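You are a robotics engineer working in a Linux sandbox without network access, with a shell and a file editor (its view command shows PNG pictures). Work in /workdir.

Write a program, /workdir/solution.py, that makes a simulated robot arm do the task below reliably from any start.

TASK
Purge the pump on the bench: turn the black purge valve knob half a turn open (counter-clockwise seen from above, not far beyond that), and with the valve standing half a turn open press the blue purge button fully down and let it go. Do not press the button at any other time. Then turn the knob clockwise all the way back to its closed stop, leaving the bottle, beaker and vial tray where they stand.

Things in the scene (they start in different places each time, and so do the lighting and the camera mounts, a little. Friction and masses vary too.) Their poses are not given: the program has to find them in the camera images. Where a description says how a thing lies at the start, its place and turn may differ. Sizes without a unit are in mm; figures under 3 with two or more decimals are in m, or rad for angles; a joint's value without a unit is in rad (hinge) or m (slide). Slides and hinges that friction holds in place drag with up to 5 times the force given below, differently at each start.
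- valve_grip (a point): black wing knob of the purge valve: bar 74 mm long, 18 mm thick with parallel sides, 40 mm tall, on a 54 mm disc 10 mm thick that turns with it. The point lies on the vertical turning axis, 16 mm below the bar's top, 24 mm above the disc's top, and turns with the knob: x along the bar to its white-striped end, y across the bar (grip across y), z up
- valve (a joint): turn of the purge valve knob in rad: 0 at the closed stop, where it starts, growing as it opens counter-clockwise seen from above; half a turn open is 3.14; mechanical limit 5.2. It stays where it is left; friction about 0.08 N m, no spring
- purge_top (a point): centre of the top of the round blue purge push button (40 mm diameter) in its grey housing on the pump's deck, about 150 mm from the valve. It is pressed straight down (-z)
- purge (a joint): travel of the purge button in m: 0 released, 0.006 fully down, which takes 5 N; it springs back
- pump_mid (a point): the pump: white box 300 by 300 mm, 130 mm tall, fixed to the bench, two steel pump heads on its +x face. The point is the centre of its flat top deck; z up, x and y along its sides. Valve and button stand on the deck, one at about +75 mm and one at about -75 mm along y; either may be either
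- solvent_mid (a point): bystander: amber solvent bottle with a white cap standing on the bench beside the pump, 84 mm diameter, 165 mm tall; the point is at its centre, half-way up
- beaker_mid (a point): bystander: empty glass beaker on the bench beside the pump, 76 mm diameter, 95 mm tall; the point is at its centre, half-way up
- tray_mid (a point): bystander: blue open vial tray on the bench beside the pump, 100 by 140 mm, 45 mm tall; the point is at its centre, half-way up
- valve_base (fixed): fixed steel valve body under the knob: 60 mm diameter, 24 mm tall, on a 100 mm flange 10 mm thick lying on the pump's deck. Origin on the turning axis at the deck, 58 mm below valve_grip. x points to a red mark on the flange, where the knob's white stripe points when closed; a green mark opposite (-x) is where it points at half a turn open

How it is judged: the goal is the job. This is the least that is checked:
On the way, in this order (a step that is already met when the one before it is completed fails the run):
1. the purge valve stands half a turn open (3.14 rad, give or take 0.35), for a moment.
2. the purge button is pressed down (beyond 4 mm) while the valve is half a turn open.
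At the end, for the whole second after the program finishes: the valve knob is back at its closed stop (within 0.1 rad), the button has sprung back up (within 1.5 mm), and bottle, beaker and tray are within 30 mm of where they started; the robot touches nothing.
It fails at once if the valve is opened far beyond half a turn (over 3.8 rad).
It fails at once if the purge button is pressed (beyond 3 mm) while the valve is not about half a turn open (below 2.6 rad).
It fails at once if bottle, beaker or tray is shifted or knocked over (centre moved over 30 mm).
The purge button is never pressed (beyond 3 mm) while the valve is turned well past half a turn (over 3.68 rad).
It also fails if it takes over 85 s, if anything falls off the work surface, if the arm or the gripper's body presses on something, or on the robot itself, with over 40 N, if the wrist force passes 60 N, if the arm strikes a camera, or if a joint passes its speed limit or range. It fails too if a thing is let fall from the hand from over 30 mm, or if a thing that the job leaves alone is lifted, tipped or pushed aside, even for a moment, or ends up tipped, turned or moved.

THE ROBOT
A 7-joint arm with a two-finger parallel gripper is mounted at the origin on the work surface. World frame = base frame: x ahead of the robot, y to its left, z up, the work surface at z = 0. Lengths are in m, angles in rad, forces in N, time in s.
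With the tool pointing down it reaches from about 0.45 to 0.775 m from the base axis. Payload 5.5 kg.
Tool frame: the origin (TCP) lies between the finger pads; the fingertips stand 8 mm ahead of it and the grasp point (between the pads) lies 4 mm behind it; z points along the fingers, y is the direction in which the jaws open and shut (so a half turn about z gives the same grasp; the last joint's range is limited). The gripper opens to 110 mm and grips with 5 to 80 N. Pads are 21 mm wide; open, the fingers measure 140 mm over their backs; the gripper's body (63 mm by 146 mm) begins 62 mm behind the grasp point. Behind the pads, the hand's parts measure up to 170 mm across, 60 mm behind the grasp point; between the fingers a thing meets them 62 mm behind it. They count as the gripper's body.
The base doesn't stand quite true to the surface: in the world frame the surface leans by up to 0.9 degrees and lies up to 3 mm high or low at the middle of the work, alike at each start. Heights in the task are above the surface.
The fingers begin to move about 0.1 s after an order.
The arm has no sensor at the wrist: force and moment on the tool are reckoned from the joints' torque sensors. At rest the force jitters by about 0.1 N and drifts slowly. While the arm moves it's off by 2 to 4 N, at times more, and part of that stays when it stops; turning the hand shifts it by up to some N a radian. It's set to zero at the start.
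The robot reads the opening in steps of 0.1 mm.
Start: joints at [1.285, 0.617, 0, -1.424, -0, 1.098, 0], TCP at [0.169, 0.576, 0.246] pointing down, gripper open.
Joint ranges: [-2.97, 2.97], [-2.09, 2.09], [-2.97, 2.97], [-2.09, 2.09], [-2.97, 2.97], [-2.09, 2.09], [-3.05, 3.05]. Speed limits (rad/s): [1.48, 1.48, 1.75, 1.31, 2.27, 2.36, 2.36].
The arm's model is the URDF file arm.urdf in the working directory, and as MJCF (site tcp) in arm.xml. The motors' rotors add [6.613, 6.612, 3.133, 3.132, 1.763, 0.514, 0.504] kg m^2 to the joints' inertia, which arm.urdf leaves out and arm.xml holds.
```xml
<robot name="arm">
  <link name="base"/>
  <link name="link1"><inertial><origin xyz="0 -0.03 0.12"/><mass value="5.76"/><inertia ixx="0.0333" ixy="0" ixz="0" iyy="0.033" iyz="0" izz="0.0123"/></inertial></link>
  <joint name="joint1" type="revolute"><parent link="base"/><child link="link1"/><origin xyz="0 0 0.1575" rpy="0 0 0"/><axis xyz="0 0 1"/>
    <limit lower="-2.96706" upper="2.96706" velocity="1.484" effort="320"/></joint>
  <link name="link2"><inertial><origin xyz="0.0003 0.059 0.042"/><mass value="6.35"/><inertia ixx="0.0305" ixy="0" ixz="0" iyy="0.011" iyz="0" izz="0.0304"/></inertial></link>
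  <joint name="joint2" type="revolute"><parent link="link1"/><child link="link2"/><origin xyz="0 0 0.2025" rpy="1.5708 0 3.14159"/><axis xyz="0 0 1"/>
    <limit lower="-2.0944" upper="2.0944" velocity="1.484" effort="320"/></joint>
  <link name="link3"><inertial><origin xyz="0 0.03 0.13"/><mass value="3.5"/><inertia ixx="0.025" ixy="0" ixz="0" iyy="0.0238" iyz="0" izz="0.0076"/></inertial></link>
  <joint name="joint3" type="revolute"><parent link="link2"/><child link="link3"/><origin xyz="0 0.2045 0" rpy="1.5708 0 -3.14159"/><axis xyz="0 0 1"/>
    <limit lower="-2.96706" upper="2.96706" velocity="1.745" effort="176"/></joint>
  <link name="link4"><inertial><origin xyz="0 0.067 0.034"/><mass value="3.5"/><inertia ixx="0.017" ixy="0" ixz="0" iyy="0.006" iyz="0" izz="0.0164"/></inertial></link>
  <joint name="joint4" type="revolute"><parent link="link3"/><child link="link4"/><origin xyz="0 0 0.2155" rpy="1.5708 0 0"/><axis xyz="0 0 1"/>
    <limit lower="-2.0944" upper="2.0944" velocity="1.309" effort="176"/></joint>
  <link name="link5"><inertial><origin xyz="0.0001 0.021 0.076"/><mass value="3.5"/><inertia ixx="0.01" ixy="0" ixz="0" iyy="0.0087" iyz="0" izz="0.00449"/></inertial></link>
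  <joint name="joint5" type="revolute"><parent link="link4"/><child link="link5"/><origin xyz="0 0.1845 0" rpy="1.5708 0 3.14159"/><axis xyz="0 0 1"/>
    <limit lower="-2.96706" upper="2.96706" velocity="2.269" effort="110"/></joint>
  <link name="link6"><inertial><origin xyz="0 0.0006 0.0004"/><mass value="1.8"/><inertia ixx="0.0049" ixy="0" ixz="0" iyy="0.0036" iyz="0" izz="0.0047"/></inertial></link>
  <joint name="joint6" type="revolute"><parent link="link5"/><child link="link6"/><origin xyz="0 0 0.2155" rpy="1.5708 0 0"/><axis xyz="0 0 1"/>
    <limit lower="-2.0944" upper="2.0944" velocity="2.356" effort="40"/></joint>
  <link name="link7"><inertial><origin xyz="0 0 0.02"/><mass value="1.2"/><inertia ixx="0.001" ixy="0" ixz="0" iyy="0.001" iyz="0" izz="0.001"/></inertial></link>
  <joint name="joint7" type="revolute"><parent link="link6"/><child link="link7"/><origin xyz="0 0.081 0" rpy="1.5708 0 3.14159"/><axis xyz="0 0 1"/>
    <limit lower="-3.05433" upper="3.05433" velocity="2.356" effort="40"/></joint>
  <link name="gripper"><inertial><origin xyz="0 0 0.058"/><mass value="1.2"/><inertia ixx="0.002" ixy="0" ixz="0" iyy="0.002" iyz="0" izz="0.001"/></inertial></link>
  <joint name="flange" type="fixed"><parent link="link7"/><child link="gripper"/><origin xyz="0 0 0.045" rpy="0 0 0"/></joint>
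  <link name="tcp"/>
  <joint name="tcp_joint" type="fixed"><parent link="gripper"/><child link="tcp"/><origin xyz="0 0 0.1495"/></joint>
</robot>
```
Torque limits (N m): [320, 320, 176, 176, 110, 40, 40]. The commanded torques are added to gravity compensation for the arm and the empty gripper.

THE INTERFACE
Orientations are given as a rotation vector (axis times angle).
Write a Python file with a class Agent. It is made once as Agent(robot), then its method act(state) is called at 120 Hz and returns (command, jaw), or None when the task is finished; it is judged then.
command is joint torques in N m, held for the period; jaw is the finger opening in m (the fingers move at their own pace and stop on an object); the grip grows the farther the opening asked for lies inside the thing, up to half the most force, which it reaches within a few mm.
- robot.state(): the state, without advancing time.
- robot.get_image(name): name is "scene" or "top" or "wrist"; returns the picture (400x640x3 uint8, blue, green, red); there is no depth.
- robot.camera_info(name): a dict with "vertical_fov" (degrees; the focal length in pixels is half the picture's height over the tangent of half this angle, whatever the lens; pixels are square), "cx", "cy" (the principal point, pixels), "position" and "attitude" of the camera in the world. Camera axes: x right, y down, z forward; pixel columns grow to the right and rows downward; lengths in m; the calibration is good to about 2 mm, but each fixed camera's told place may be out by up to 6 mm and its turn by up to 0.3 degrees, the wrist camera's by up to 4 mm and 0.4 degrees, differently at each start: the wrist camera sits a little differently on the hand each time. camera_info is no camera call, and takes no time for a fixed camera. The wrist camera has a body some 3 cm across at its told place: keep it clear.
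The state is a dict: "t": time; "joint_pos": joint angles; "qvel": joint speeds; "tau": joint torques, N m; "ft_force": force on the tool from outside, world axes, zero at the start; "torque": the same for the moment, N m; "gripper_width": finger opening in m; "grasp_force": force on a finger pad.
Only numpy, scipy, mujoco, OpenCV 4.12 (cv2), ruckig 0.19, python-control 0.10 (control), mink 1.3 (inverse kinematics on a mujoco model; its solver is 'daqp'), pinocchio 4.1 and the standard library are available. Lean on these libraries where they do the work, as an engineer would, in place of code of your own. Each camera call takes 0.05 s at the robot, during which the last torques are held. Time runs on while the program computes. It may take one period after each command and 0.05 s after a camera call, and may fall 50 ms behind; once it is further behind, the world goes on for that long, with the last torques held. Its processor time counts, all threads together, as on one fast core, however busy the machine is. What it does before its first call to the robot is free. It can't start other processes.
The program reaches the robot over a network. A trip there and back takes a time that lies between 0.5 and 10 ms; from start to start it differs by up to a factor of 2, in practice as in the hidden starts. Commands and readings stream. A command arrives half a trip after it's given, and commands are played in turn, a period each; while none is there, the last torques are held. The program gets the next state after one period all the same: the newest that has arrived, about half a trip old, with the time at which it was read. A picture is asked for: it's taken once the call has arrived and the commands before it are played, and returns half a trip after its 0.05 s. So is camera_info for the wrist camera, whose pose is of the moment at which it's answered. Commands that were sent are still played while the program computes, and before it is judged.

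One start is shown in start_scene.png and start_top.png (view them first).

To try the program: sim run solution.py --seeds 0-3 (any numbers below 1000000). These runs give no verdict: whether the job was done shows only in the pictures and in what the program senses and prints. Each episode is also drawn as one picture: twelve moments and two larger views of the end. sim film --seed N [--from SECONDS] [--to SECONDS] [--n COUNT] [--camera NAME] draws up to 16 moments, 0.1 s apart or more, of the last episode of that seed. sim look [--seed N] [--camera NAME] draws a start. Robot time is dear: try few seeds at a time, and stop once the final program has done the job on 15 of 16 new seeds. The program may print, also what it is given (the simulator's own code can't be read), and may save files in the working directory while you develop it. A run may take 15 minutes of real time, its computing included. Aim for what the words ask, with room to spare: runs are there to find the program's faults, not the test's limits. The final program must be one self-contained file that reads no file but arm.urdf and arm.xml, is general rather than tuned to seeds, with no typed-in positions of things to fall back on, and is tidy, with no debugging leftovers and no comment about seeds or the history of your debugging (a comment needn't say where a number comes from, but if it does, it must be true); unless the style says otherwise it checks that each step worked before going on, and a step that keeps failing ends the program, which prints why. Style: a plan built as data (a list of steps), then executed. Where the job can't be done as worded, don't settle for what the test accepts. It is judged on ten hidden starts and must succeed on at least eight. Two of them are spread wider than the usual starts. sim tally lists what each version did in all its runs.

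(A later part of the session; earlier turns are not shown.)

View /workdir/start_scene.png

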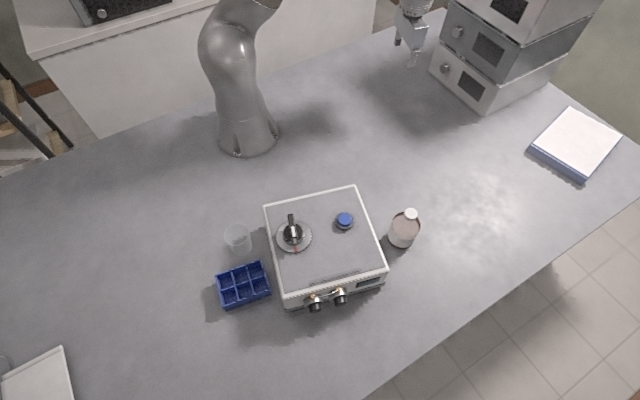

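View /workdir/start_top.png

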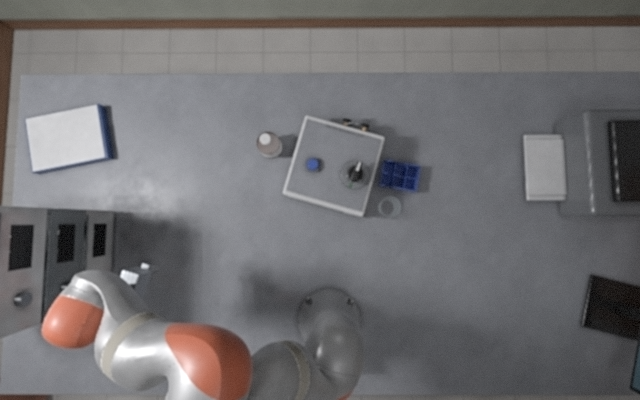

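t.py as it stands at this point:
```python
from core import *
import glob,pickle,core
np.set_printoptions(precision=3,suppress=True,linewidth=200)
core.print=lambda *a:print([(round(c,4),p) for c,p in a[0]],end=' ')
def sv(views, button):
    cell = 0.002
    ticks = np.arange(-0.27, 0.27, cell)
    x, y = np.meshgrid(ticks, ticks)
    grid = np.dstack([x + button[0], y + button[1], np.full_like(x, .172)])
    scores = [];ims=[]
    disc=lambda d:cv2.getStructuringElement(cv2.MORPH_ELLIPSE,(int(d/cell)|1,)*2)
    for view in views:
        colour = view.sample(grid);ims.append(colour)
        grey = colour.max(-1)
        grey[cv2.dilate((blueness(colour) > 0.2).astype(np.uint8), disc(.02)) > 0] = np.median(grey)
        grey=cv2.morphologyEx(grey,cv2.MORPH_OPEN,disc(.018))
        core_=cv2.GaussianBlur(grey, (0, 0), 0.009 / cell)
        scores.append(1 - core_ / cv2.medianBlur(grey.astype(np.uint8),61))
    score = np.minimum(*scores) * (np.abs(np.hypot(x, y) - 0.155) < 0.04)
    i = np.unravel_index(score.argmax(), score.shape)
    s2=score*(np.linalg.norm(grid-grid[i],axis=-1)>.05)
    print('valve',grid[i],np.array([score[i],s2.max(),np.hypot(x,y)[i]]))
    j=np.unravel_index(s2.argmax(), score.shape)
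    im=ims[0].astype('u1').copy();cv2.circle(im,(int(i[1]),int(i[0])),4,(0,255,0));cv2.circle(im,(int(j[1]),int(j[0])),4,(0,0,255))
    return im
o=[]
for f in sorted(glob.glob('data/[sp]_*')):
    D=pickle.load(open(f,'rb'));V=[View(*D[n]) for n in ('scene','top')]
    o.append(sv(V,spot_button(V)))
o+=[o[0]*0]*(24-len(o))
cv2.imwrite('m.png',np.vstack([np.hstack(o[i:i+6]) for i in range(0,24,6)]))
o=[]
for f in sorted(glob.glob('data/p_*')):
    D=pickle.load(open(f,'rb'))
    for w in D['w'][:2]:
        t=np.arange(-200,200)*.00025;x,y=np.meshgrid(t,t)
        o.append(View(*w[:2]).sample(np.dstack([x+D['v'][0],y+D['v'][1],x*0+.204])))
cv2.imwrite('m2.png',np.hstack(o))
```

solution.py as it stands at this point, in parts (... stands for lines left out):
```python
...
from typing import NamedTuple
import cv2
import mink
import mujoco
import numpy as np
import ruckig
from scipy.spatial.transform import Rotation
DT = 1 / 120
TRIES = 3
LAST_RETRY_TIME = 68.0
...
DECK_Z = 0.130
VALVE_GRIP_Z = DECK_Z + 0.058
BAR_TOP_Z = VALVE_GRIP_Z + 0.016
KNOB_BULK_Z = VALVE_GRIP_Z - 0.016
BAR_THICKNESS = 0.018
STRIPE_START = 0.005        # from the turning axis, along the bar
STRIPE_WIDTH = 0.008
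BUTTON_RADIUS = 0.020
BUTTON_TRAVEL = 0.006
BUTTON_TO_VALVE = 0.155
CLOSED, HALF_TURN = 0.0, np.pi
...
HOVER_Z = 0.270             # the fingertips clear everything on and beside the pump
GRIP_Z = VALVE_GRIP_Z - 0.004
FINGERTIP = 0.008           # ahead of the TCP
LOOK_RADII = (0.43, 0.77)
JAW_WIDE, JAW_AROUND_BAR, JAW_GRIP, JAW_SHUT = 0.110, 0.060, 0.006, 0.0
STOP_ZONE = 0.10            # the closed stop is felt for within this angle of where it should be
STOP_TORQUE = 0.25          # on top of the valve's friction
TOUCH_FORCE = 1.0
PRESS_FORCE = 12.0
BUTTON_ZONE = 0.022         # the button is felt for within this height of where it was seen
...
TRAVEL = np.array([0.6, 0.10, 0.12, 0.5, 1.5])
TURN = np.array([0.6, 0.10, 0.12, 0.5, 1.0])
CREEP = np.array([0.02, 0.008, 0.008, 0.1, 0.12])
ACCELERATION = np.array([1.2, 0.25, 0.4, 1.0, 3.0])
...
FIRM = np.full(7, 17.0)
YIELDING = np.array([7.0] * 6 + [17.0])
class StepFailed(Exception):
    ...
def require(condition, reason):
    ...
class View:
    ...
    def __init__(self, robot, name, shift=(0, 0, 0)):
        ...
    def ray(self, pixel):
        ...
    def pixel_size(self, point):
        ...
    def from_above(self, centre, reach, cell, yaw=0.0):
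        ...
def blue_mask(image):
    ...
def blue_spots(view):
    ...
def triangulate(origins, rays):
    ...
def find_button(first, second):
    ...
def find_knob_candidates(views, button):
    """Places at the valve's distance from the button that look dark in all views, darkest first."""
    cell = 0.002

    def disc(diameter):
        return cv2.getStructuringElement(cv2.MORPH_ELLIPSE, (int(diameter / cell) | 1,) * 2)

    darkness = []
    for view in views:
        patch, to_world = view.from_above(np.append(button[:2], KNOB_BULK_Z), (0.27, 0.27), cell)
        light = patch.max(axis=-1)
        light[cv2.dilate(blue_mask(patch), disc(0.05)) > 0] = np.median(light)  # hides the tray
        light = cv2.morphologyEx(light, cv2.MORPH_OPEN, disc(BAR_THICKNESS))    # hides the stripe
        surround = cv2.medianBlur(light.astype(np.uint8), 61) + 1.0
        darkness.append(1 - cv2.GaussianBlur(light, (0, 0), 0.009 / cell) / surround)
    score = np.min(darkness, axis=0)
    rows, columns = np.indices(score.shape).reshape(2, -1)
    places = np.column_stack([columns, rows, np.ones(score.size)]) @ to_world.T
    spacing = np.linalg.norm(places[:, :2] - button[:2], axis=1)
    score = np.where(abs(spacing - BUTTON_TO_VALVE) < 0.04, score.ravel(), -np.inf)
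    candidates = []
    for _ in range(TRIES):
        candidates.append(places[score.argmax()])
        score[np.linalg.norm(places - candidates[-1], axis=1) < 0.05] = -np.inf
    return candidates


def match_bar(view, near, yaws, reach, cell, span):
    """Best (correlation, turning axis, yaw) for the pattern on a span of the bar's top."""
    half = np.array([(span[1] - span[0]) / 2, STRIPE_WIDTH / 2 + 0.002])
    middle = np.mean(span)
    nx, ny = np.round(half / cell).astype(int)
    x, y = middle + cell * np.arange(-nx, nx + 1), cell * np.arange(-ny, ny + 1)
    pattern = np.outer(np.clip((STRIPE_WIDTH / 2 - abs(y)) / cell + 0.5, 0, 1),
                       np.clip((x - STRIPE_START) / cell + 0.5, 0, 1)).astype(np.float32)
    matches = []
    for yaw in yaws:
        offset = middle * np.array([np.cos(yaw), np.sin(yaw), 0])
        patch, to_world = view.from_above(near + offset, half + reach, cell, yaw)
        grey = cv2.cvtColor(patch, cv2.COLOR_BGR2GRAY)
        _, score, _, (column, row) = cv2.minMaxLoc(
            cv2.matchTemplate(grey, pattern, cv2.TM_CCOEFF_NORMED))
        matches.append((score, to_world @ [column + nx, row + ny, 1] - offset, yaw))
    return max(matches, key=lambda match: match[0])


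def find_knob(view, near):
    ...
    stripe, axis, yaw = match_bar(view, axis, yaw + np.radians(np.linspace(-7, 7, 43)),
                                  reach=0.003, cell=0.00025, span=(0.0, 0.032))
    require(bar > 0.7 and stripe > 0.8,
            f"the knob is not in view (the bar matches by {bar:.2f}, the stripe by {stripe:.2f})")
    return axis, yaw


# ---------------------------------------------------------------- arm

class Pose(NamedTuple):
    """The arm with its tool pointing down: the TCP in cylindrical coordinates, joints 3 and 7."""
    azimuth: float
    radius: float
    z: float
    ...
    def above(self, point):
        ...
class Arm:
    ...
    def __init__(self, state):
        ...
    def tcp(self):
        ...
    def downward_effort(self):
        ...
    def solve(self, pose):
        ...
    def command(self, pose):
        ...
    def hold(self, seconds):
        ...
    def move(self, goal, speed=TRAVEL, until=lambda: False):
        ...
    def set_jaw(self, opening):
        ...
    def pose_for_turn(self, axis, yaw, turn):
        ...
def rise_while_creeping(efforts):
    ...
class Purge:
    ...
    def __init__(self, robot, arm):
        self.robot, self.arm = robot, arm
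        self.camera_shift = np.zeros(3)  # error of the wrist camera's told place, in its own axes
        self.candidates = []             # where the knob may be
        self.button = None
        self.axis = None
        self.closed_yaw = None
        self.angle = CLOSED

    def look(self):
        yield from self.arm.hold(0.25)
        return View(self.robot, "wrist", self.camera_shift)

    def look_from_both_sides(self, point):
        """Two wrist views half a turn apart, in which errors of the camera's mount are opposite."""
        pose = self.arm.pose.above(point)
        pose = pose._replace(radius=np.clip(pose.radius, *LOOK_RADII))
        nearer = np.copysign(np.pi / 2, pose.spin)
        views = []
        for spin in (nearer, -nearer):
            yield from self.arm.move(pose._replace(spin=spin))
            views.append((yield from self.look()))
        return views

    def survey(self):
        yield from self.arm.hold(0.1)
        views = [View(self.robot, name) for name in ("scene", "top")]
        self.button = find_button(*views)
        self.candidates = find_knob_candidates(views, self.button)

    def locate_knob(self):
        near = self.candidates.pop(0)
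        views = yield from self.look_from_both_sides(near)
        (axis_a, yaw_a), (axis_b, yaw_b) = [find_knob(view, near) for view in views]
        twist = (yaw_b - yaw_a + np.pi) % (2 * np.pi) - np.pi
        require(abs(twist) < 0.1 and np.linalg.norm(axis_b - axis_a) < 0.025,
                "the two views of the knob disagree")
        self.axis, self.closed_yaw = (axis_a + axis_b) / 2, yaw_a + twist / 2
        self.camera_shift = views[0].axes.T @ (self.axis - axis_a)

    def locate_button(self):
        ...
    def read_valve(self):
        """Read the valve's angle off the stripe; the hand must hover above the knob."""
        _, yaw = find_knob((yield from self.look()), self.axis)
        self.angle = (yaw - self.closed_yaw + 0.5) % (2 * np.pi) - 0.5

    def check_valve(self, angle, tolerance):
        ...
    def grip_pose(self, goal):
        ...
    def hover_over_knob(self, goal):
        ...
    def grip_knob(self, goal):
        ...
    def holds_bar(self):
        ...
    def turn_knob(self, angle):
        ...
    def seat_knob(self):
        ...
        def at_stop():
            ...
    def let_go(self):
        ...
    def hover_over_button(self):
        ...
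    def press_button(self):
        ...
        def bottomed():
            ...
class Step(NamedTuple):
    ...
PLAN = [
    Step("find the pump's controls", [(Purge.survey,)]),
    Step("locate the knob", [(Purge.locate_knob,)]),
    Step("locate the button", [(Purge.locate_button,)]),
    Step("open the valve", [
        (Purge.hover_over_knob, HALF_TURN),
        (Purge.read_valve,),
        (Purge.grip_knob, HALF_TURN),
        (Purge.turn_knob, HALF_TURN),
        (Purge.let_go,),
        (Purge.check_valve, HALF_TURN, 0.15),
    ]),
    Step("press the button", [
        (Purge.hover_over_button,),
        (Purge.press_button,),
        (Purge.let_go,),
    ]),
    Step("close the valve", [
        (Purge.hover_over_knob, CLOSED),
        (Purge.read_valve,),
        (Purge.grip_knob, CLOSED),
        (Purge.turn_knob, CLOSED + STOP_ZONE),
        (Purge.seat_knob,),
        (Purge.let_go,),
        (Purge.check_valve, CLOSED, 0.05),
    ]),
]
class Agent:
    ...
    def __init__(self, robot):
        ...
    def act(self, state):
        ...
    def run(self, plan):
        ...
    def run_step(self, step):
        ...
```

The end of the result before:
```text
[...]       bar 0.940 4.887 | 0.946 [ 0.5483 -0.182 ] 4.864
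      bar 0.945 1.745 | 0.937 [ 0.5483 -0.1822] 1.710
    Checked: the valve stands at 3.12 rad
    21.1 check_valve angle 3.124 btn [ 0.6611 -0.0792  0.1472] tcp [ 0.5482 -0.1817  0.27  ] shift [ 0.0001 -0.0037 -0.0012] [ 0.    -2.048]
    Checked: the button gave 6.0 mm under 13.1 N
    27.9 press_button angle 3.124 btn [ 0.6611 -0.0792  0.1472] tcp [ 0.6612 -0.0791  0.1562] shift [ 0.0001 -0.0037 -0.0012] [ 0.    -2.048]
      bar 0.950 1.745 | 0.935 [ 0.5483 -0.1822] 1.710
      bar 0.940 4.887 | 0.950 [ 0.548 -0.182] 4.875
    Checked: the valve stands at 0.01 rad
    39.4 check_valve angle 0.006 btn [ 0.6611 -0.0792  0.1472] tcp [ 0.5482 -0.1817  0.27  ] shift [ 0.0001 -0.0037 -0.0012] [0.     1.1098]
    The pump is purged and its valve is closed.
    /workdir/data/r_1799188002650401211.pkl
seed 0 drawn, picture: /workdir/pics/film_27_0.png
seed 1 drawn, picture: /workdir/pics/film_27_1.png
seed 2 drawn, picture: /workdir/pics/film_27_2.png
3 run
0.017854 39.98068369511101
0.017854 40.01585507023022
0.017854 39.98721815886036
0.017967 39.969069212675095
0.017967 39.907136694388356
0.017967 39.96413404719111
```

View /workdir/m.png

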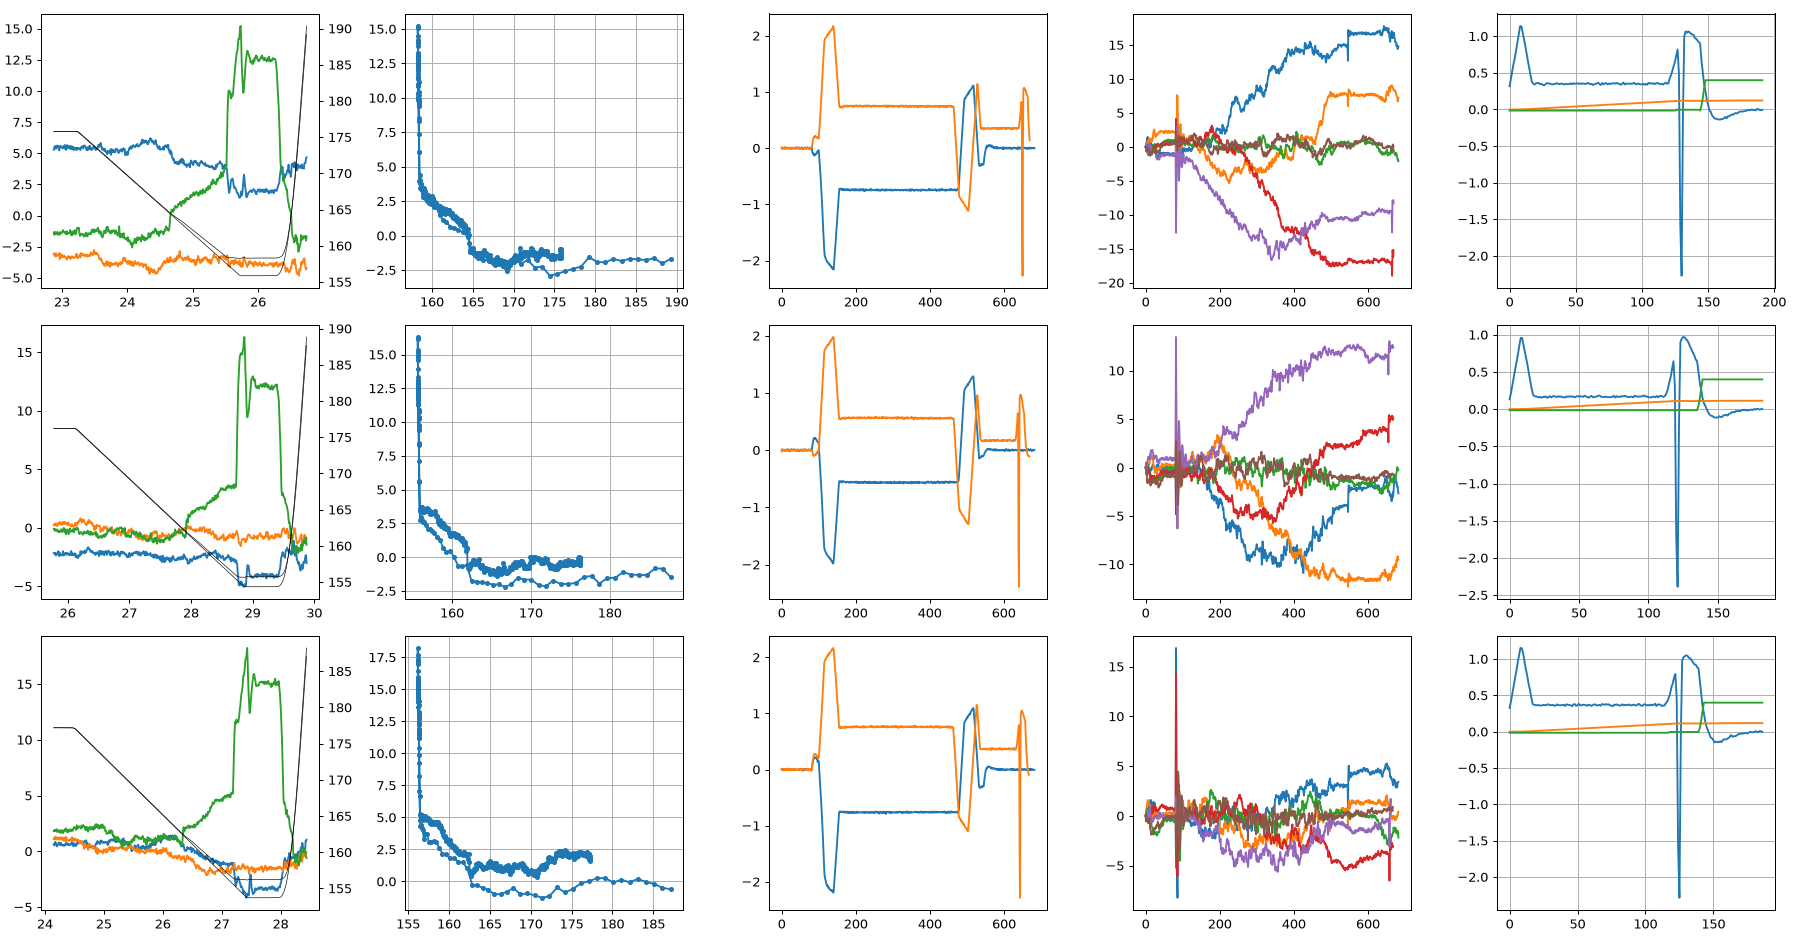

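```bash
cd /workdir; awk 'length>102' solution.py; sed -n 14,55p solution.py; sim run solution.py --seeds 100-107
```

```text

DT = 1 / 120
TRIES = 3
LAST_RETRY_TIME = 68.0

# The things; heights are above the bench.
DECK_Z = 0.130
VALVE_GRIP_Z = DECK_Z + 0.058
BAR_TOP_Z = VALVE_GRIP_Z + 0.016
KNOB_BULK_Z = VALVE_GRIP_Z - 0.016
BAR_THICKNESS = 0.018
STRIPE_START = 0.005        # from the turning axis, along the bar
STRIPE_WIDTH = 0.008
BUTTON_RADIUS = 0.020
BUTTON_TRAVEL = 0.006
BUTTON_TO_VALVE = 0.155
CLOSED, HALF_TURN = 0.0, np.pi

# How the hand works on them.
HOVER_Z = 0.270             # the fingertips clear everything on and beside the pump
GRIP_Z = VALVE_GRIP_Z - 0.004
FINGERTIP = 0.008           # ahead of the TCP
LOOK_RADII = (0.43, 0.77)
JAW_WIDE, JAW_AROUND_BAR, JAW_GRIP, JAW_SHUT = 0.110, 0.060, 0.006, 0.0
STOP_ZONE = 0.10            # the closed stop is felt for within this angle of where it should be
STOP_TORQUE = 0.25          # on top of the valve's friction
TOUCH_FORCE = 1.0
PRESS_FORCE = 12.0
BUTTON_ZONE = 0.022         # the button is felt for within this height of where it was seen

# Speed limits for the coordinates of a Pose.
TRAVEL = np.array([0.6, 0.10, 0.12, 0.5, 1.5])
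TURN = np.array([0.6, 0.10, 0.12, 0.5, 1.0])
CREEP = np.array([0.02, 0.008, 0.008, 0.1, 0.12])
ACCELERATION = np.array([1.2, 0.25, 0.4, 1.0, 3.0])

# Joint servo bandwidths in rad/s. YIELDING lets the valve's axis guide the hand.
FIRM = np.full(7, 17.0)
YIELDING = np.array([7.0] * 6 + [17.0])


class StepFailed(Exception):
seed 100: ran (40.58 s, 0.34 s of it while the program computed)
  peaks (forces smoothed over 0.04 s; joint_speed as a share of its limit): {'wrist_N': 14.96, 'joint_speed': 0.63}
  printed:
    Checked: the valve stands at 3.12 rad
    Checked: the button gave 5.9 mm under 12.4 N
    Checked: the valve stands at 0.01 rad
    The pump is purged and its valve is closed.
seed 101: ran (42.08 s, 0.33 s of it while the program computed)
  peaks (forces smoothed over 0.04 s; joint_speed as a share of its limit): {'wrist_N': 14.29, 'joint_speed': 0.63}
  printed:
    Checked: the valve stands at 3.14 rad
    Checked: the button gave 5.9 mm under 11.2 N
    Checked: the valve stands at 0.00 rad
    The pump is purged and its valve is closed.
seed 102: ran (18.19 s, 0.22 s of it while the program computed)
  peaks (forces smoothed over 0.04 s; joint_speed as a share of its limit): {'wrist_N': 1.88, 'joint_speed': 0.63}
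  printed:
    Try 1 to locate the knob failed: the two views of the knob disagree
    Try 2 to locate the knob failed: the knob is not in view (the bar matches by 0.72, the stripe by 0.51)
    Try 3 to locate the knob failed: the knob is not in view (the bar matches by 0.73, the stripe by 0.50)
    Giving up: could not locate the knob: the knob is not in view (the bar matches by 0.73, the stripe by 0.50)
seed 103: ran (42.53 s, 0.39 s of it while the program computed)
  peaks (forces smoothed over 0.04 s; joint_speed as a share of its limit): {'wrist_N': 15.9, 'joint_speed': 0.63}
  printed:
    Checked: the valve stands at 3.12 rad
    Checked: the button gave 5.9 mm under 12.7 N
    Checked: the valve stands at -0.02 rad
    The pump is purged and its valve is closed.
seed 104: ran (38.34 s, 0.34 s of it while the program computed)
  peaks (forces smoothed over 0.04 s; joint_speed as a share of its limit): {'wrist_N': 13.51, 'joint_speed': 0.64}
  printed:
    Checked: the valve stands at 3.13 rad
    Checked: the button gave 5.8 mm under 11.9 N
    Checked: the valve stands at 0.01 rad
    The pump is purged and its valve is closed.
seed 105: ran (41.43 s, 0.34 s of it while the program computed)
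  peaks (forces smoothed over 0.04 s; joint_speed as a share of its limit): {'wrist_N': 14.03, 'joint_speed': 0.63}
  printed:
    Checked: the valve stands at 3.14 rad
    Checked: the button gave 5.8 mm under 11.7 N
    Checked: the valve stands at -0.00 rad
    The pump is purged and its valve is closed.
seed 106: ran (39.82 s, 0.33 s of it while the program computed)
  peaks (forces smoothed over 0.04 s; joint_speed as a share of its limit): {'wrist_N': 14.39, 'joint_speed': 0.63}
  printed:
    Checked: the valve stands at 3.14 rad
    Checked: the button gave 5.9 mm under 11.3 N
    Checked: the valve stands at -0.01 rad
    The pump is purged and its valve is closed.
seed 107: ran (40.08 s, 0.34 s of it while the program computed)
  peaks (forces smoothed over 0.04 s; joint_speed as a share of its limit): {'wrist_N': 16.11, 'joint_speed': 0.63}
  printed:
    Checked: the valve stands at 3.13 rad
    Checked: the button gave 5.9 mm under 12.3 N
    Checked: the valve stands at 0.00 rad
    The pump is purged and its valve is closed.
seed 100 drawn, picture: /workdir/pics/film_35_100.png
seed 101 drawn, picture: /workdir/pics/film_35_101.png
seed 102 drawn, picture: /workdir/pics/film_35_102.png
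seed 103 drawn, picture: /workdir/pics/film_35_103.png
seed 104 drawn, picture: /workdir/pics/film_35_104.png
seed 105 drawn, picture: /workdir/pics/film_35_105.png
seed 106 drawn, picture: /workdir/pics/film_35_106.png
seed 107 drawn, picture: /workdir/pics/film_35_107.png
8 run
```

```bash
cd /workdir; sim run dev.py --seeds 102; python3 -c "
import pickle,glob,cv2,numpy as np
L,E,I=pickle.load(open(sorted(glob.glob('data/r_*'))[-1],'rb'))
I=[i['image'] for i in I]
cv2.imwrite('m.png',np.vstack([np.hstack(I[k:k+2]) for k in (0,2,4)]))"
```

View /workdir/m.png

```text
seed 102: ran (18.19 s, 0.22 s of it while the program computed)
  peaks (forces smoothed over 0.04 s; joint_speed as a share of its limit): {'wrist_N': 1.88, 'joint_speed': 0.63}
  printed:
      bar 0.961 0.000 | 0.958 [ 0.4645 -0.0566] 0.000
      bar 0.879 3.142 | 0.839 [ 0.489  -0.0496] 3.147
    Try 1 to locate the knob failed: the two views of the knob disagree
      bar 0.722 1.885 | 0.514 [0.6518 0.1029] 1.902
    Try 2 to locate the knob failed: the knob is not in view (the bar matches by 0.72, the stripe by 0.51)
      bar 0.732 1.257 | 0.500 [0.5124 0.2546] 1.262
    Try 3 to locate the knob failed: the knob is not in view (the bar matches by 0.73, the stripe by 0.50)
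    Giving up: could not locate the knob: the knob is not in view (the bar matches by 0.73, the stripe by 0.50)
    /workdir/data/r_1799188057969021848.pkl
seed 102 drawn, picture: /workdir/pics/film_36_102.png
1 run
```

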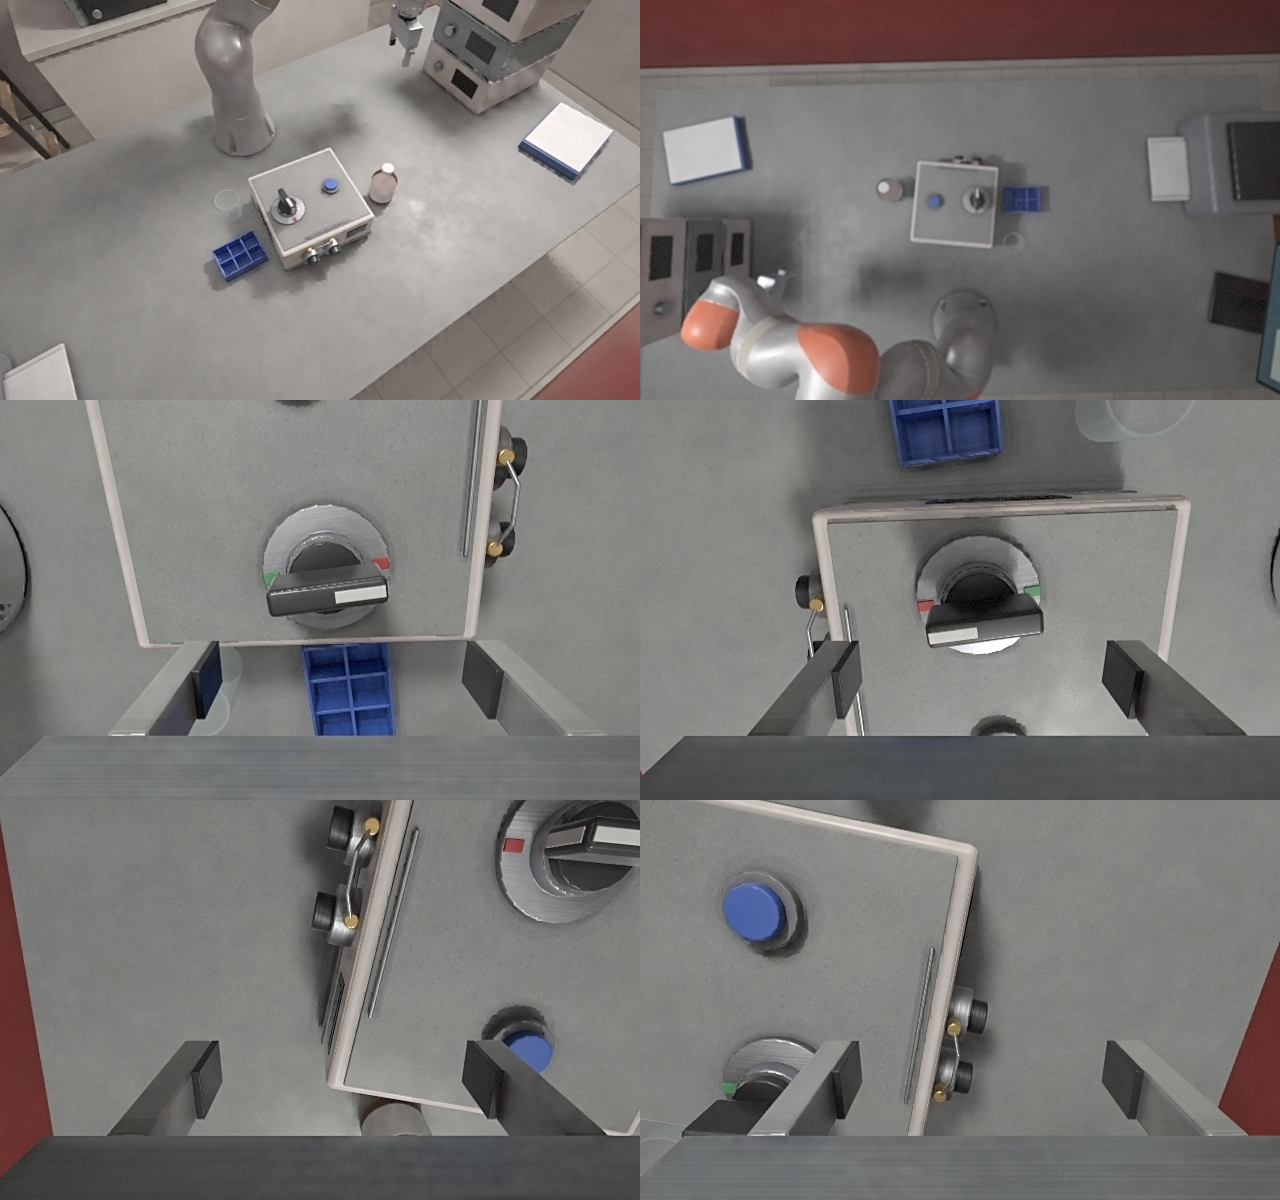

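```bash
cd /workdir; cat solution.py > probe2.py; cat >> probe2.py <<'E'
import pickle,time
def collect(p):
    o=[];pose=p.arm.pose.above(p.candidates[0])
    for s in (2.6,1.57,.52,-.52,-1.57,-2.6):
        yield from p.arm.move(pose._replace(spin=s))
        v=yield from p.look(); o.append(dict(v.__dict__,image=v.image.astype('u1')))
    pickle.dump((p.candidates[0],o),open('/workdir/data/k_%d.pkl'%time.time_ns(),'wb'))
PLAN=[PLAN[0],Step('c',[(collect,)])]
E
sim run probe2.py --seeds 102 | tail -1;  sim run probe2.py --seeds 200-212 | grep -ci "fail"
cat > t.py <<'E'
from solution import *
import pickle,glob
def mk(d):
    v=View.__new__(View);v.__dict__.update(d);v.image=v.image.astype('f4');return v
K=[(n,[mk(d) for d in o]) for n,o in (pickle.load(open(f,'rb')) for f in sorted(glob.glob('data/k_*')))]
if __name__=='__main__':
  r=[np.hstack([v.from_above(np.append(n[:2],.204),(.06,.06),.0008)[0] for v in V]) for n,V in K]
  cv2.imwrite('m.png',np.hstack([np.vstack(r[:7]),np.vstack(r[7:])]).astype('u1'))
E
python3 t.py
```

View /workdir/m.png

```text
1 run
0
```

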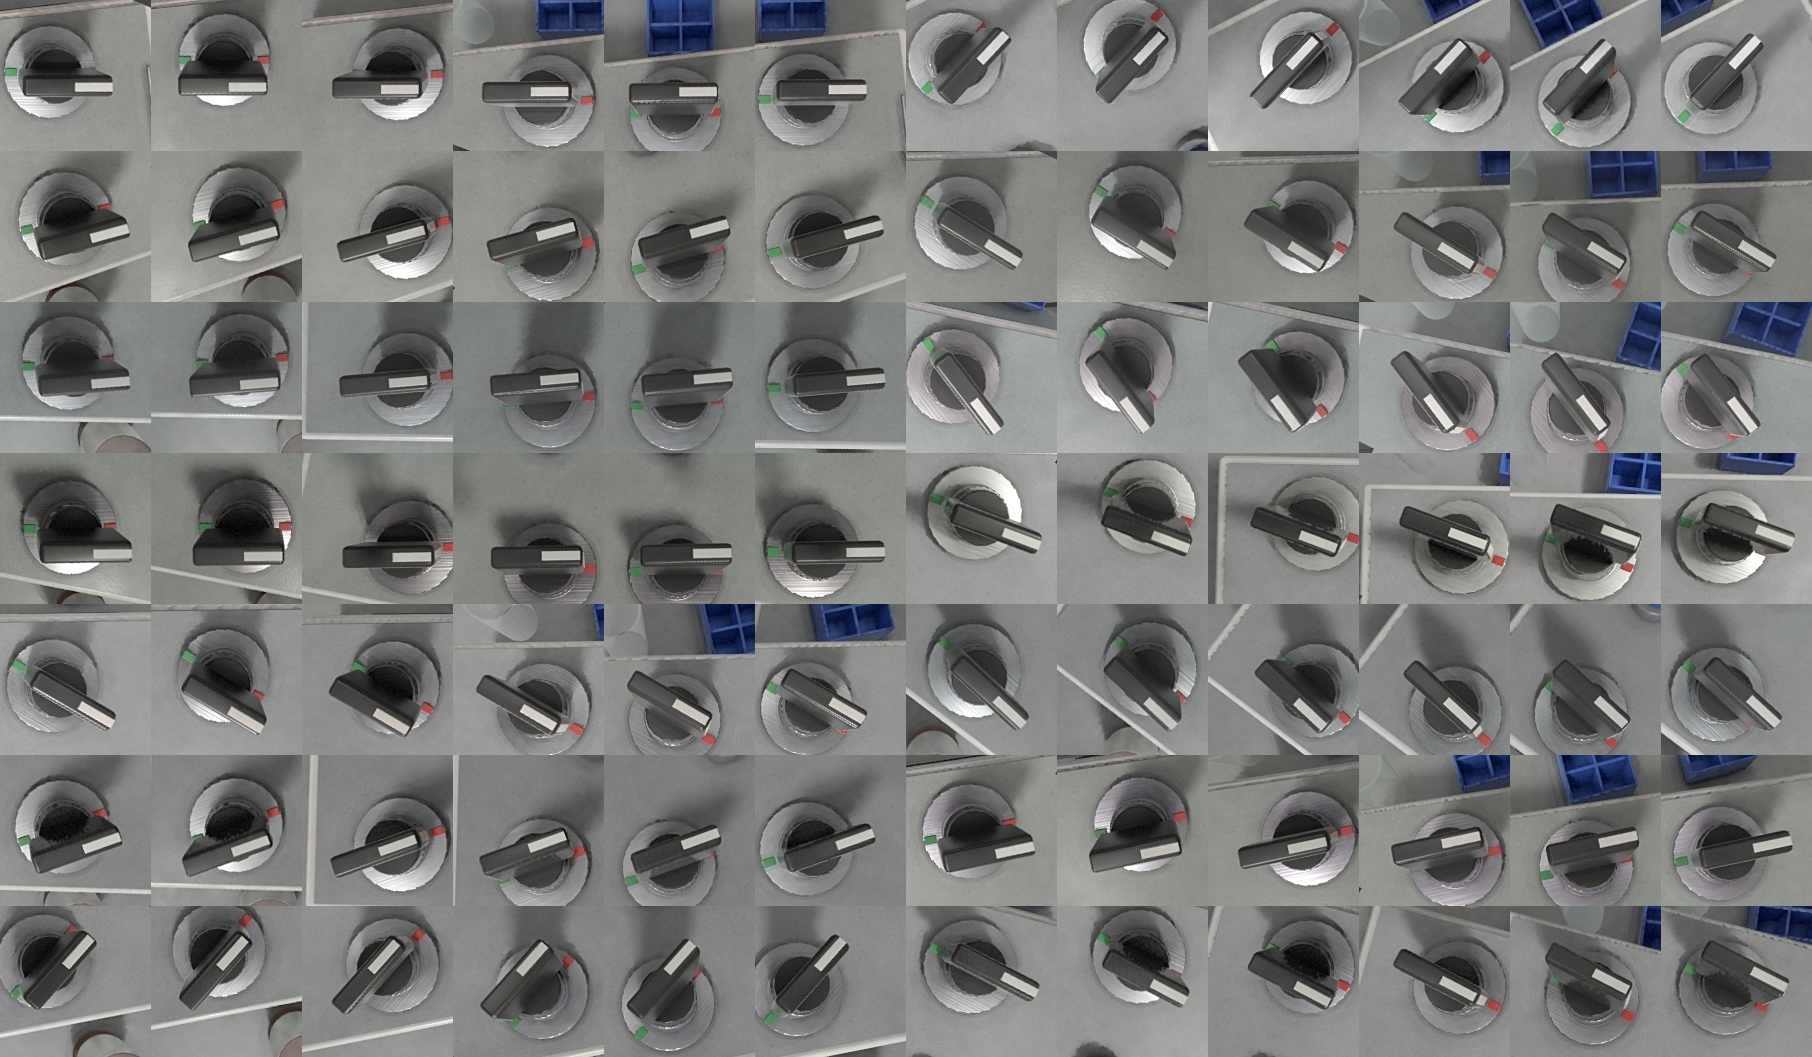

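```bash
cd /workdir; cat > t2.py <<'E'
from t import *
np.set_printoptions(precision=3,suppress=True,linewidth=200)
cell=.001;nx,ny=31,6
x,y=cell*np.arange(-nx,nx+1),cell*np.arange(-ny,ny+1)
pat=np.outer(np.clip((.004-abs(y))/cell+.5,0,1),np.clip((x-.005)/cell+.5,0,1)).astype('f4')
Y=np.radians(range(0,360,4))
for name,lo,hi,m in(('raw',0,9,0),('ncc',.6,1.2,0),('ncc',.7,1.1,0),('sq',.6,1.2,1),('sq',.7,1.2,1),('sq',.7,1.1,1),('sq',.75,1.3,1)):
  T=[];F=[];lev=[]
  for n,V in K:
    S=[]
    for v in V:
      med=np.median(v.from_above(np.append(n[:2],.204),(.06,.06),.002)[0].mean(-1));s=[];b=[]
      for yaw in Y:
        g=v.from_above(np.append(n[:2],.204),(.071,.046),cell,yaw)[0].mean(-1)/med
        w=np.clip((g-lo)/(hi-lo),0,1)
        r=cv2.matchTemplate(w,pat,cv2.TM_CCOEFF_NORMED) if m==0 else 1-cv2.matchTemplate(w,pat,cv2.TM_SQDIFF)/pat.sum()
        s.append(r.max());i,j=np.unravel_index(r.argmax(),r.shape);c=g[i:i+13,j:j+63];b.append((np.median(c[pat>.9]),np.median(c[pat<.1])))
      S.append(s);lev.append(b[np.argmax(s)])
    S=np.array(S);t=Y[np.median(S,0).argmax()];near=np.cos(Y-t)>np.cos(.5)
    T+=list(S[:,near].max(1));F+=list(S[:,~near].max(1))
  T=np.array(T);F=np.array(F);print(name,lo,hi,'true',np.sort(T)[:3],'false',np.sort(F)[-3:],'margin',np.sort(T-F)[:3],np.min(lev,0),np.max(lev,0))
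E
python3 t2.py
```

```text
raw 0 9 true [0.856 0.882 0.883] false [0.869 0.874 0.878] margin [0.005 0.007 0.033] [1.294 0.356] [1.787 1.018]
ncc 0.6 1.2 true [0.843 0.851 0.872] false [0.949 1.    1.   ] margin [-0.035 -0.032  0.002] [0.259 0.34 ] [1.787 0.714]
ncc 0.7 1.1 true [0.847 0.864 0.88 ] false [1. 1. 1.] margin [-0.12  -0.082 -0.056] [0.109 0.22 ] [1.787 0.714]
sq 0.6 1.2 true [0.748 0.759 0.773] false [0.762 0.769 0.776] margin [0.034 0.045 0.092] [1.294 0.356] [1.787 0.714]
sq 0.7 1.2 true [0.778 0.822 0.833] false [0.793 0.793 0.834] margin [0.079 0.09  0.102] [1.294 0.356] [1.787 0.714]
sq 0.7 1.1 true [0.76  0.764 0.768] false [0.779 0.782 0.799] margin [0.018 0.032 0.054] [1.294 0.356] [1.787 0.714]
sq 0.75 1.3 true [0.807 0.87  0.876] false [0.858 0.865 0.894] margin [0.044 0.062 0.092] [1.294 0.356] [1.787 0.714]
```

```bash
cd /workdir; sed -i 's/S=np.array(S);t=/S=np.array(S);S=(S[:3]+S[3:])\/2;t=/' t2.py; python3 t2.py; echo wider; sed -i 's/nx,ny=31,6/nx,ny=33,8/; s/c=g\[i:i+13,j:j+63\]/c=g[i:i+17,j:j+67]/' t2.py; python3 t2.py; echo wider single; sed -i 's/S=(S\[:3\]+S\[3:\])\/2;//' t2.py; python3 t2.py
```

```text
raw 0 9 true [0.905 0.909 0.918] false [0.793 0.793 0.799] margin [0.125 0.127 0.129] [1.294 0.356] [1.787 1.018]
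ncc 0.6 1.2 true [0.867 0.882 0.898] false [0.82  0.859 0.862] margin [0.093 0.095 0.135] [0.259 0.34 ] [1.787 0.714]
ncc 0.7 1.1 true [0.855 0.885 0.892] false [0.98 1.   1.  ] margin [-0.064 -0.048 -0.047] [0.109 0.22 ] [1.787 0.714]
sq 0.6 1.2 true [0.787 0.814 0.824] false [0.718 0.731 0.737] margin [0.147 0.15  0.152] [1.294 0.356] [1.787 0.714]
sq 0.7 1.2 true [0.823 0.847 0.874] false [0.737 0.743 0.753] margin [0.163 0.166 0.175] [1.294 0.356] [1.787 0.714]
sq 0.7 1.1 true [0.798 0.829 0.833] false [0.743 0.751 0.754] margin [0.133 0.152 0.155] [1.294 0.356] [1.787 0.714]
sq 0.75 1.3 true [0.868 0.876 0.892] false [0.738 0.743 0.777] margin [0.178 0.18  0.185] [1.294 0.356] [1.787 0.714]
wider
raw 0 9 true [0.827 0.83  0.845] false [0.736 0.764 0.765] margin [0.092 0.134 0.141] [1.291 0.356] [1.933 1.061]
ncc 0.6 1.2 true [0.752 0.758 0.804] false [0.707 0.725 0.796] margin [0.085 0.105 0.123] [0.16  0.356] [1.782 0.697]
ncc 0.7 1.1 true [0.742 0.744 0.796] false [0.807 0.809 0.813] margin [0.012 0.015 0.016] [0.125 0.248] [1.782 0.694]
sq 0.6 1.2 true [0.539 0.61  0.658] false [0.602 0.618 0.618] margin [0.053 0.117 0.134] [0.877 0.356] [1.752 0.694]
sq 0.7 1.2 true [0.618 0.679 0.685] false [0.631 0.638 0.645] margin [0.135 0.161 0.17 ] [0.981 0.356] [1.782 0.707]
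sq 0.7 1.1 true [0.545 0.608 0.633] false [0.602 0.606 0.625] margin [0.079 0.115 0.127] [0.884 0.356] [1.752 0.694]
sq 0.75 1.3 true [0.704 0.729 0.733] false [0.667 0.668 0.684] margin [0.17  0.186 0.197] [1.291 0.356] [1.783 0.697]
wider single
raw 0 9 true [0.805 0.806 0.81 ] false [0.841 0.845 0.874] margin [-0.021 -0.011  0.   ] [1.291 0.356] [1.933 1.061]
ncc 0.6 1.2 true [0.744 0.755 0.756] false [0.79  0.808 1.   ] margin [-0.15   0.01   0.062] [0.16  0.356] [1.782 0.697]
ncc 0.7 1.1 true [0.733 0.734 0.74 ] false [1. 1. 1.] margin [-0.266 -0.26  -0.16 ] [0.125 0.248] [1.782 0.694]
sq 0.6 1.2 true [0.514 0.545 0.555] false [0.659 0.668 0.674] margin [-0.065 -0.048  0.003] [0.877 0.356] [1.752 0.694]
sq 0.7 1.2 true [0.583 0.591 0.626] false [0.708 0.715 0.751] margin [-0.02  -0.002  0.016] [0.981 0.356] [1.782 0.707]
sq 0.7 1.1 true [0.498 0.518 0.527] false [0.676 0.68  0.687] margin [-0.1   -0.059 -0.046] [0.884 0.356] [1.752 0.694]
sq 0.75 1.3 true [0.65  0.677 0.702] false [0.806 0.812 0.849] margin [0.05  0.072 0.073] [1.291 0.356] [1.783 0.697]
```

```bash
cd /workdir; python3 - <<'E'
s=open('solution.py').read()
def R(a,b):
    global s
    assert s.count(a)==1,a
    s=s.replace(a,b)
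R('''    """Places at the valve's distance from the button that look dark in all views, darkest first."""''','''    """The two places at the valve's distance from the button that look darkest in all views."""''')
R('''    candidates = []
    for _ in range(TRIES):
        candidates.append(places[score.argmax()])
        score[np.linalg.norm(places - candidates[-1], axis=1) < 0.05] = -np.inf
    return candidates
''','''    darkest = places[score.argmax()]
    score[np.linalg.norm(places - darkest, axis=1) < 0.05] = -np.inf
    return darkest, places[score.argmax()]
''')
R('''    """Best (correlation, turning axis, yaw) for the pattern on a span of the bar's top."""''','''    """Best (likeness, turning axis, yaw) at each yaw for the pattern on a span of the bar's top.

    Brightness is clipped around that of the deck, so that glare cannot outweigh the stripe.
    """''')
R('''    matches = []
''','''    deck = np.median(view.from_above(near, (0.06, 0.06), 0.002)[0].mean(axis=-1))
    matches = []
''')
i=s.index("        grey = cv2.cvtColor");j=s.index("# ---------------------------------------------------------------- arm")
s=s[:i]+'''        white = np.clip((cv2.cvtColor(patch, cv2.COLOR_BGR2GRAY) / deck - 0.75) / 0.5, 0, 1)
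        misfit, _, (column, row), _ = cv2.minMaxLoc(cv2.matchTemplate(white, pattern, cv2.TM_SQDIFF))
        axis = to_world @ [column + nx, row + ny, 1] - offset
        matches.append((1 - misfit / pattern.sum(), axis, yaw))
    return matches


def find_knob(views, near, reach):
    """(turning axis, direction of the stripe) in each view.

    The views vote on the whole bar's rough direction, then each is refined on the stripe alone.
    """
    near, yaws = np.append(near[:2], BAR_TOP_Z), np.radians(range(0, 360, 4))
    by_yaw = zip(*[match_bar(view, near, yaws, reach, 0.001, (-0.031, 0.031)) for view in views])
    rough = max(by_yaw, key=lambda matches: sum(match[0] for match in matches))
    likeness = np.mean([match[0] for match in rough])
    require(likeness > 0.7, f"the knob is not in view (best likeness {likeness:.2f})")
    found = []
    for view, (_, axis, yaw) in zip(views, rough):
        yaws = yaw + np.radians(np.linspace(-7, 7, 43))
        fine = match_bar(view, axis, yaws, 0.003, 0.00025, (0.0, 0.032))
        found.append(max(fine, key=lambda match: match[0])[1:])
    return found


'''+s[j:]
R("self.candidates = []             # where the knob may be","self.searches = []               # (place, turn of the views) left to try for the knob")
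R("def look_from_both_sides(self, point):","def look_from_both_sides(self, point, turn=0.0):")
R("pose._replace(spin=spin))","pose._replace(spin=spin + turn))")
R("        self.candidates = find_knob_candidates(views, self.button)\n","        likely, other = find_knob_candidates(views, self.button)\n        self.searches = [(likely, 0.0), (likely, 1.0), (other, 0.0)]\n")
R('''        near = self.candidates.pop(0)
        views = yield from self.look_from_both_sides(near)''','''        near, turn = self.searches.pop(0)
        views = yield from self.look_from_both_sides(near, turn)''')
R("[find_knob(view, near) for view in views]","find_knob(views, near, reach=0.04)")
R('''        _, yaw = find_knob((yield from self.look()), self.axis)
''','''        view = yield from self.look()
        [(_, yaw)] = find_knob([view], self.axis, reach=0.005)
''')
open('solution.py','w').write(s)
E
cat > t3.py <<'E'
from t import *
import solution,time
np.set_printoptions(precision=4,suppress=True,linewidth=200)
solution.require=lambda c,r:print(r[-5:-1],end=' ')
for n,V in K:
    o=[]
    for k in range(3):
        t=time.process_time();(a,ya),(b,yb)=find_knob([V[k],V[k+3]],n,.04);t=time.process_time()-t;o.append(np.r_[(a+b)[:2]/2,np.angle(np.exp(1j*ya)),np.angle(np.exp(1j*yb)),np.linalg.norm(a-b)])
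    o=np.array(o);print(np.ptp(o[:,:2],axis=0),'%.3f %.3f %.3f'%(np.ptp(o[:,2:4]),o[:,4].max(),t))
L,E,I=pickle.load(open(sorted(glob.glob('data/r_*'))[-1],'rb'));V=[mk(i) for i in I]
for k in(2,4,6): print(find_knob(V[k:k+2],(V[k].origin+V[k+1].origin)/2,.04))
solution.require=lambda c,r:None
for f in sorted(glob.glob('data/[sp]_*')):
    D=pickle.load(open(f,'rb'))
    class Rb:
        get_image=lambda n:D[n][0]
        camera_info=lambda n:D[n][1]
    V=[View(Rb,n) for n in('scene','top')];print(find_knob_candidates(V,find_button(*V))[0][:2].round(3),end='')
E
python3 t3.py
```

```text
0.91 0.92 0.93 [0.0001 0.0001] 0.012 0.004 0.102
0.94 0.95 0.90 [0.0001 0.    ] 0.012 0.006 0.099
0.93 0.88 0.93 [0.0001 0.0004] 0.035 0.004 0.100
0.92 0.94 0.94 [0.0001 0.0004] 0.023 0.004 0.100
0.91 0.86 0.94 [0.0001 0.0001] 0.006 0.009 0.104
0.95 0.95 0.92 [0.0002 0.0001] 0.012 0.006 0.101
0.94 0.95 0.95 [0.0002 0.0002] 0.006 0.006 0.098
0.95 0.94 0.95 [0.0002 0.0002] 0.012 0.009 0.100
0.92 0.86 0.97 [0.0002 0.0002] 0.017 0.002 0.101
0.92 0.90 0.95 [0.0002 0.0002] 0.006 0.003 0.101
0.95 0.96 0.96 [0.0001 0.0002] 0.017 0.006 0.101
0.92 0.95 0.94 [0. 0.] 0.012 0.003 0.105
0.95 0.94 0.93 [0.0001 0.0003] 0.023 0.010 0.099
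0.94 0.94 0.95 [0.0002 0.0001] 0.017 0.012 0.103
0.91 [(array([ 0.4645, -0.0566,  0.204 ]), np.float64(0.0)), (array([ 0.4665, -0.0601,  0.204 ]), np.float64(0.0))]
0.65 [(array([0.6393, 0.0344, 0.204 ]), np.float64(0.9250245035569946)), (array([0.6267, 0.0978, 0.204 ]), np.float64(0.9250245035569946))]
0.68 [(array([0.484 , 0.2418, 0.204 ]), np.float64(3.048508426816762)), (array([0.5258, 0.1895, 0.204 ]), np.float64(3.1648637102830506))]
[0.613 0.036][ 0.697 -0.053][ 0.616 -0.255][ 0.547 -0.177][ 0.535 -0.069][ 0.676 -0.081][0.616 0.152][0.638 0.008][0.605 0.094][ 0.59  -0.162][ 0.704 -0.037][ 0.503 -0.06 ][0.588 0.067][ 0.472 -0.045][0.506 0.147][0.603 0.135][0.665 0.124][0.65  0.071][ 0.458 -0.089][0.523 0.076][ 0.509 -0.026][ 0.384 -0.211]
```

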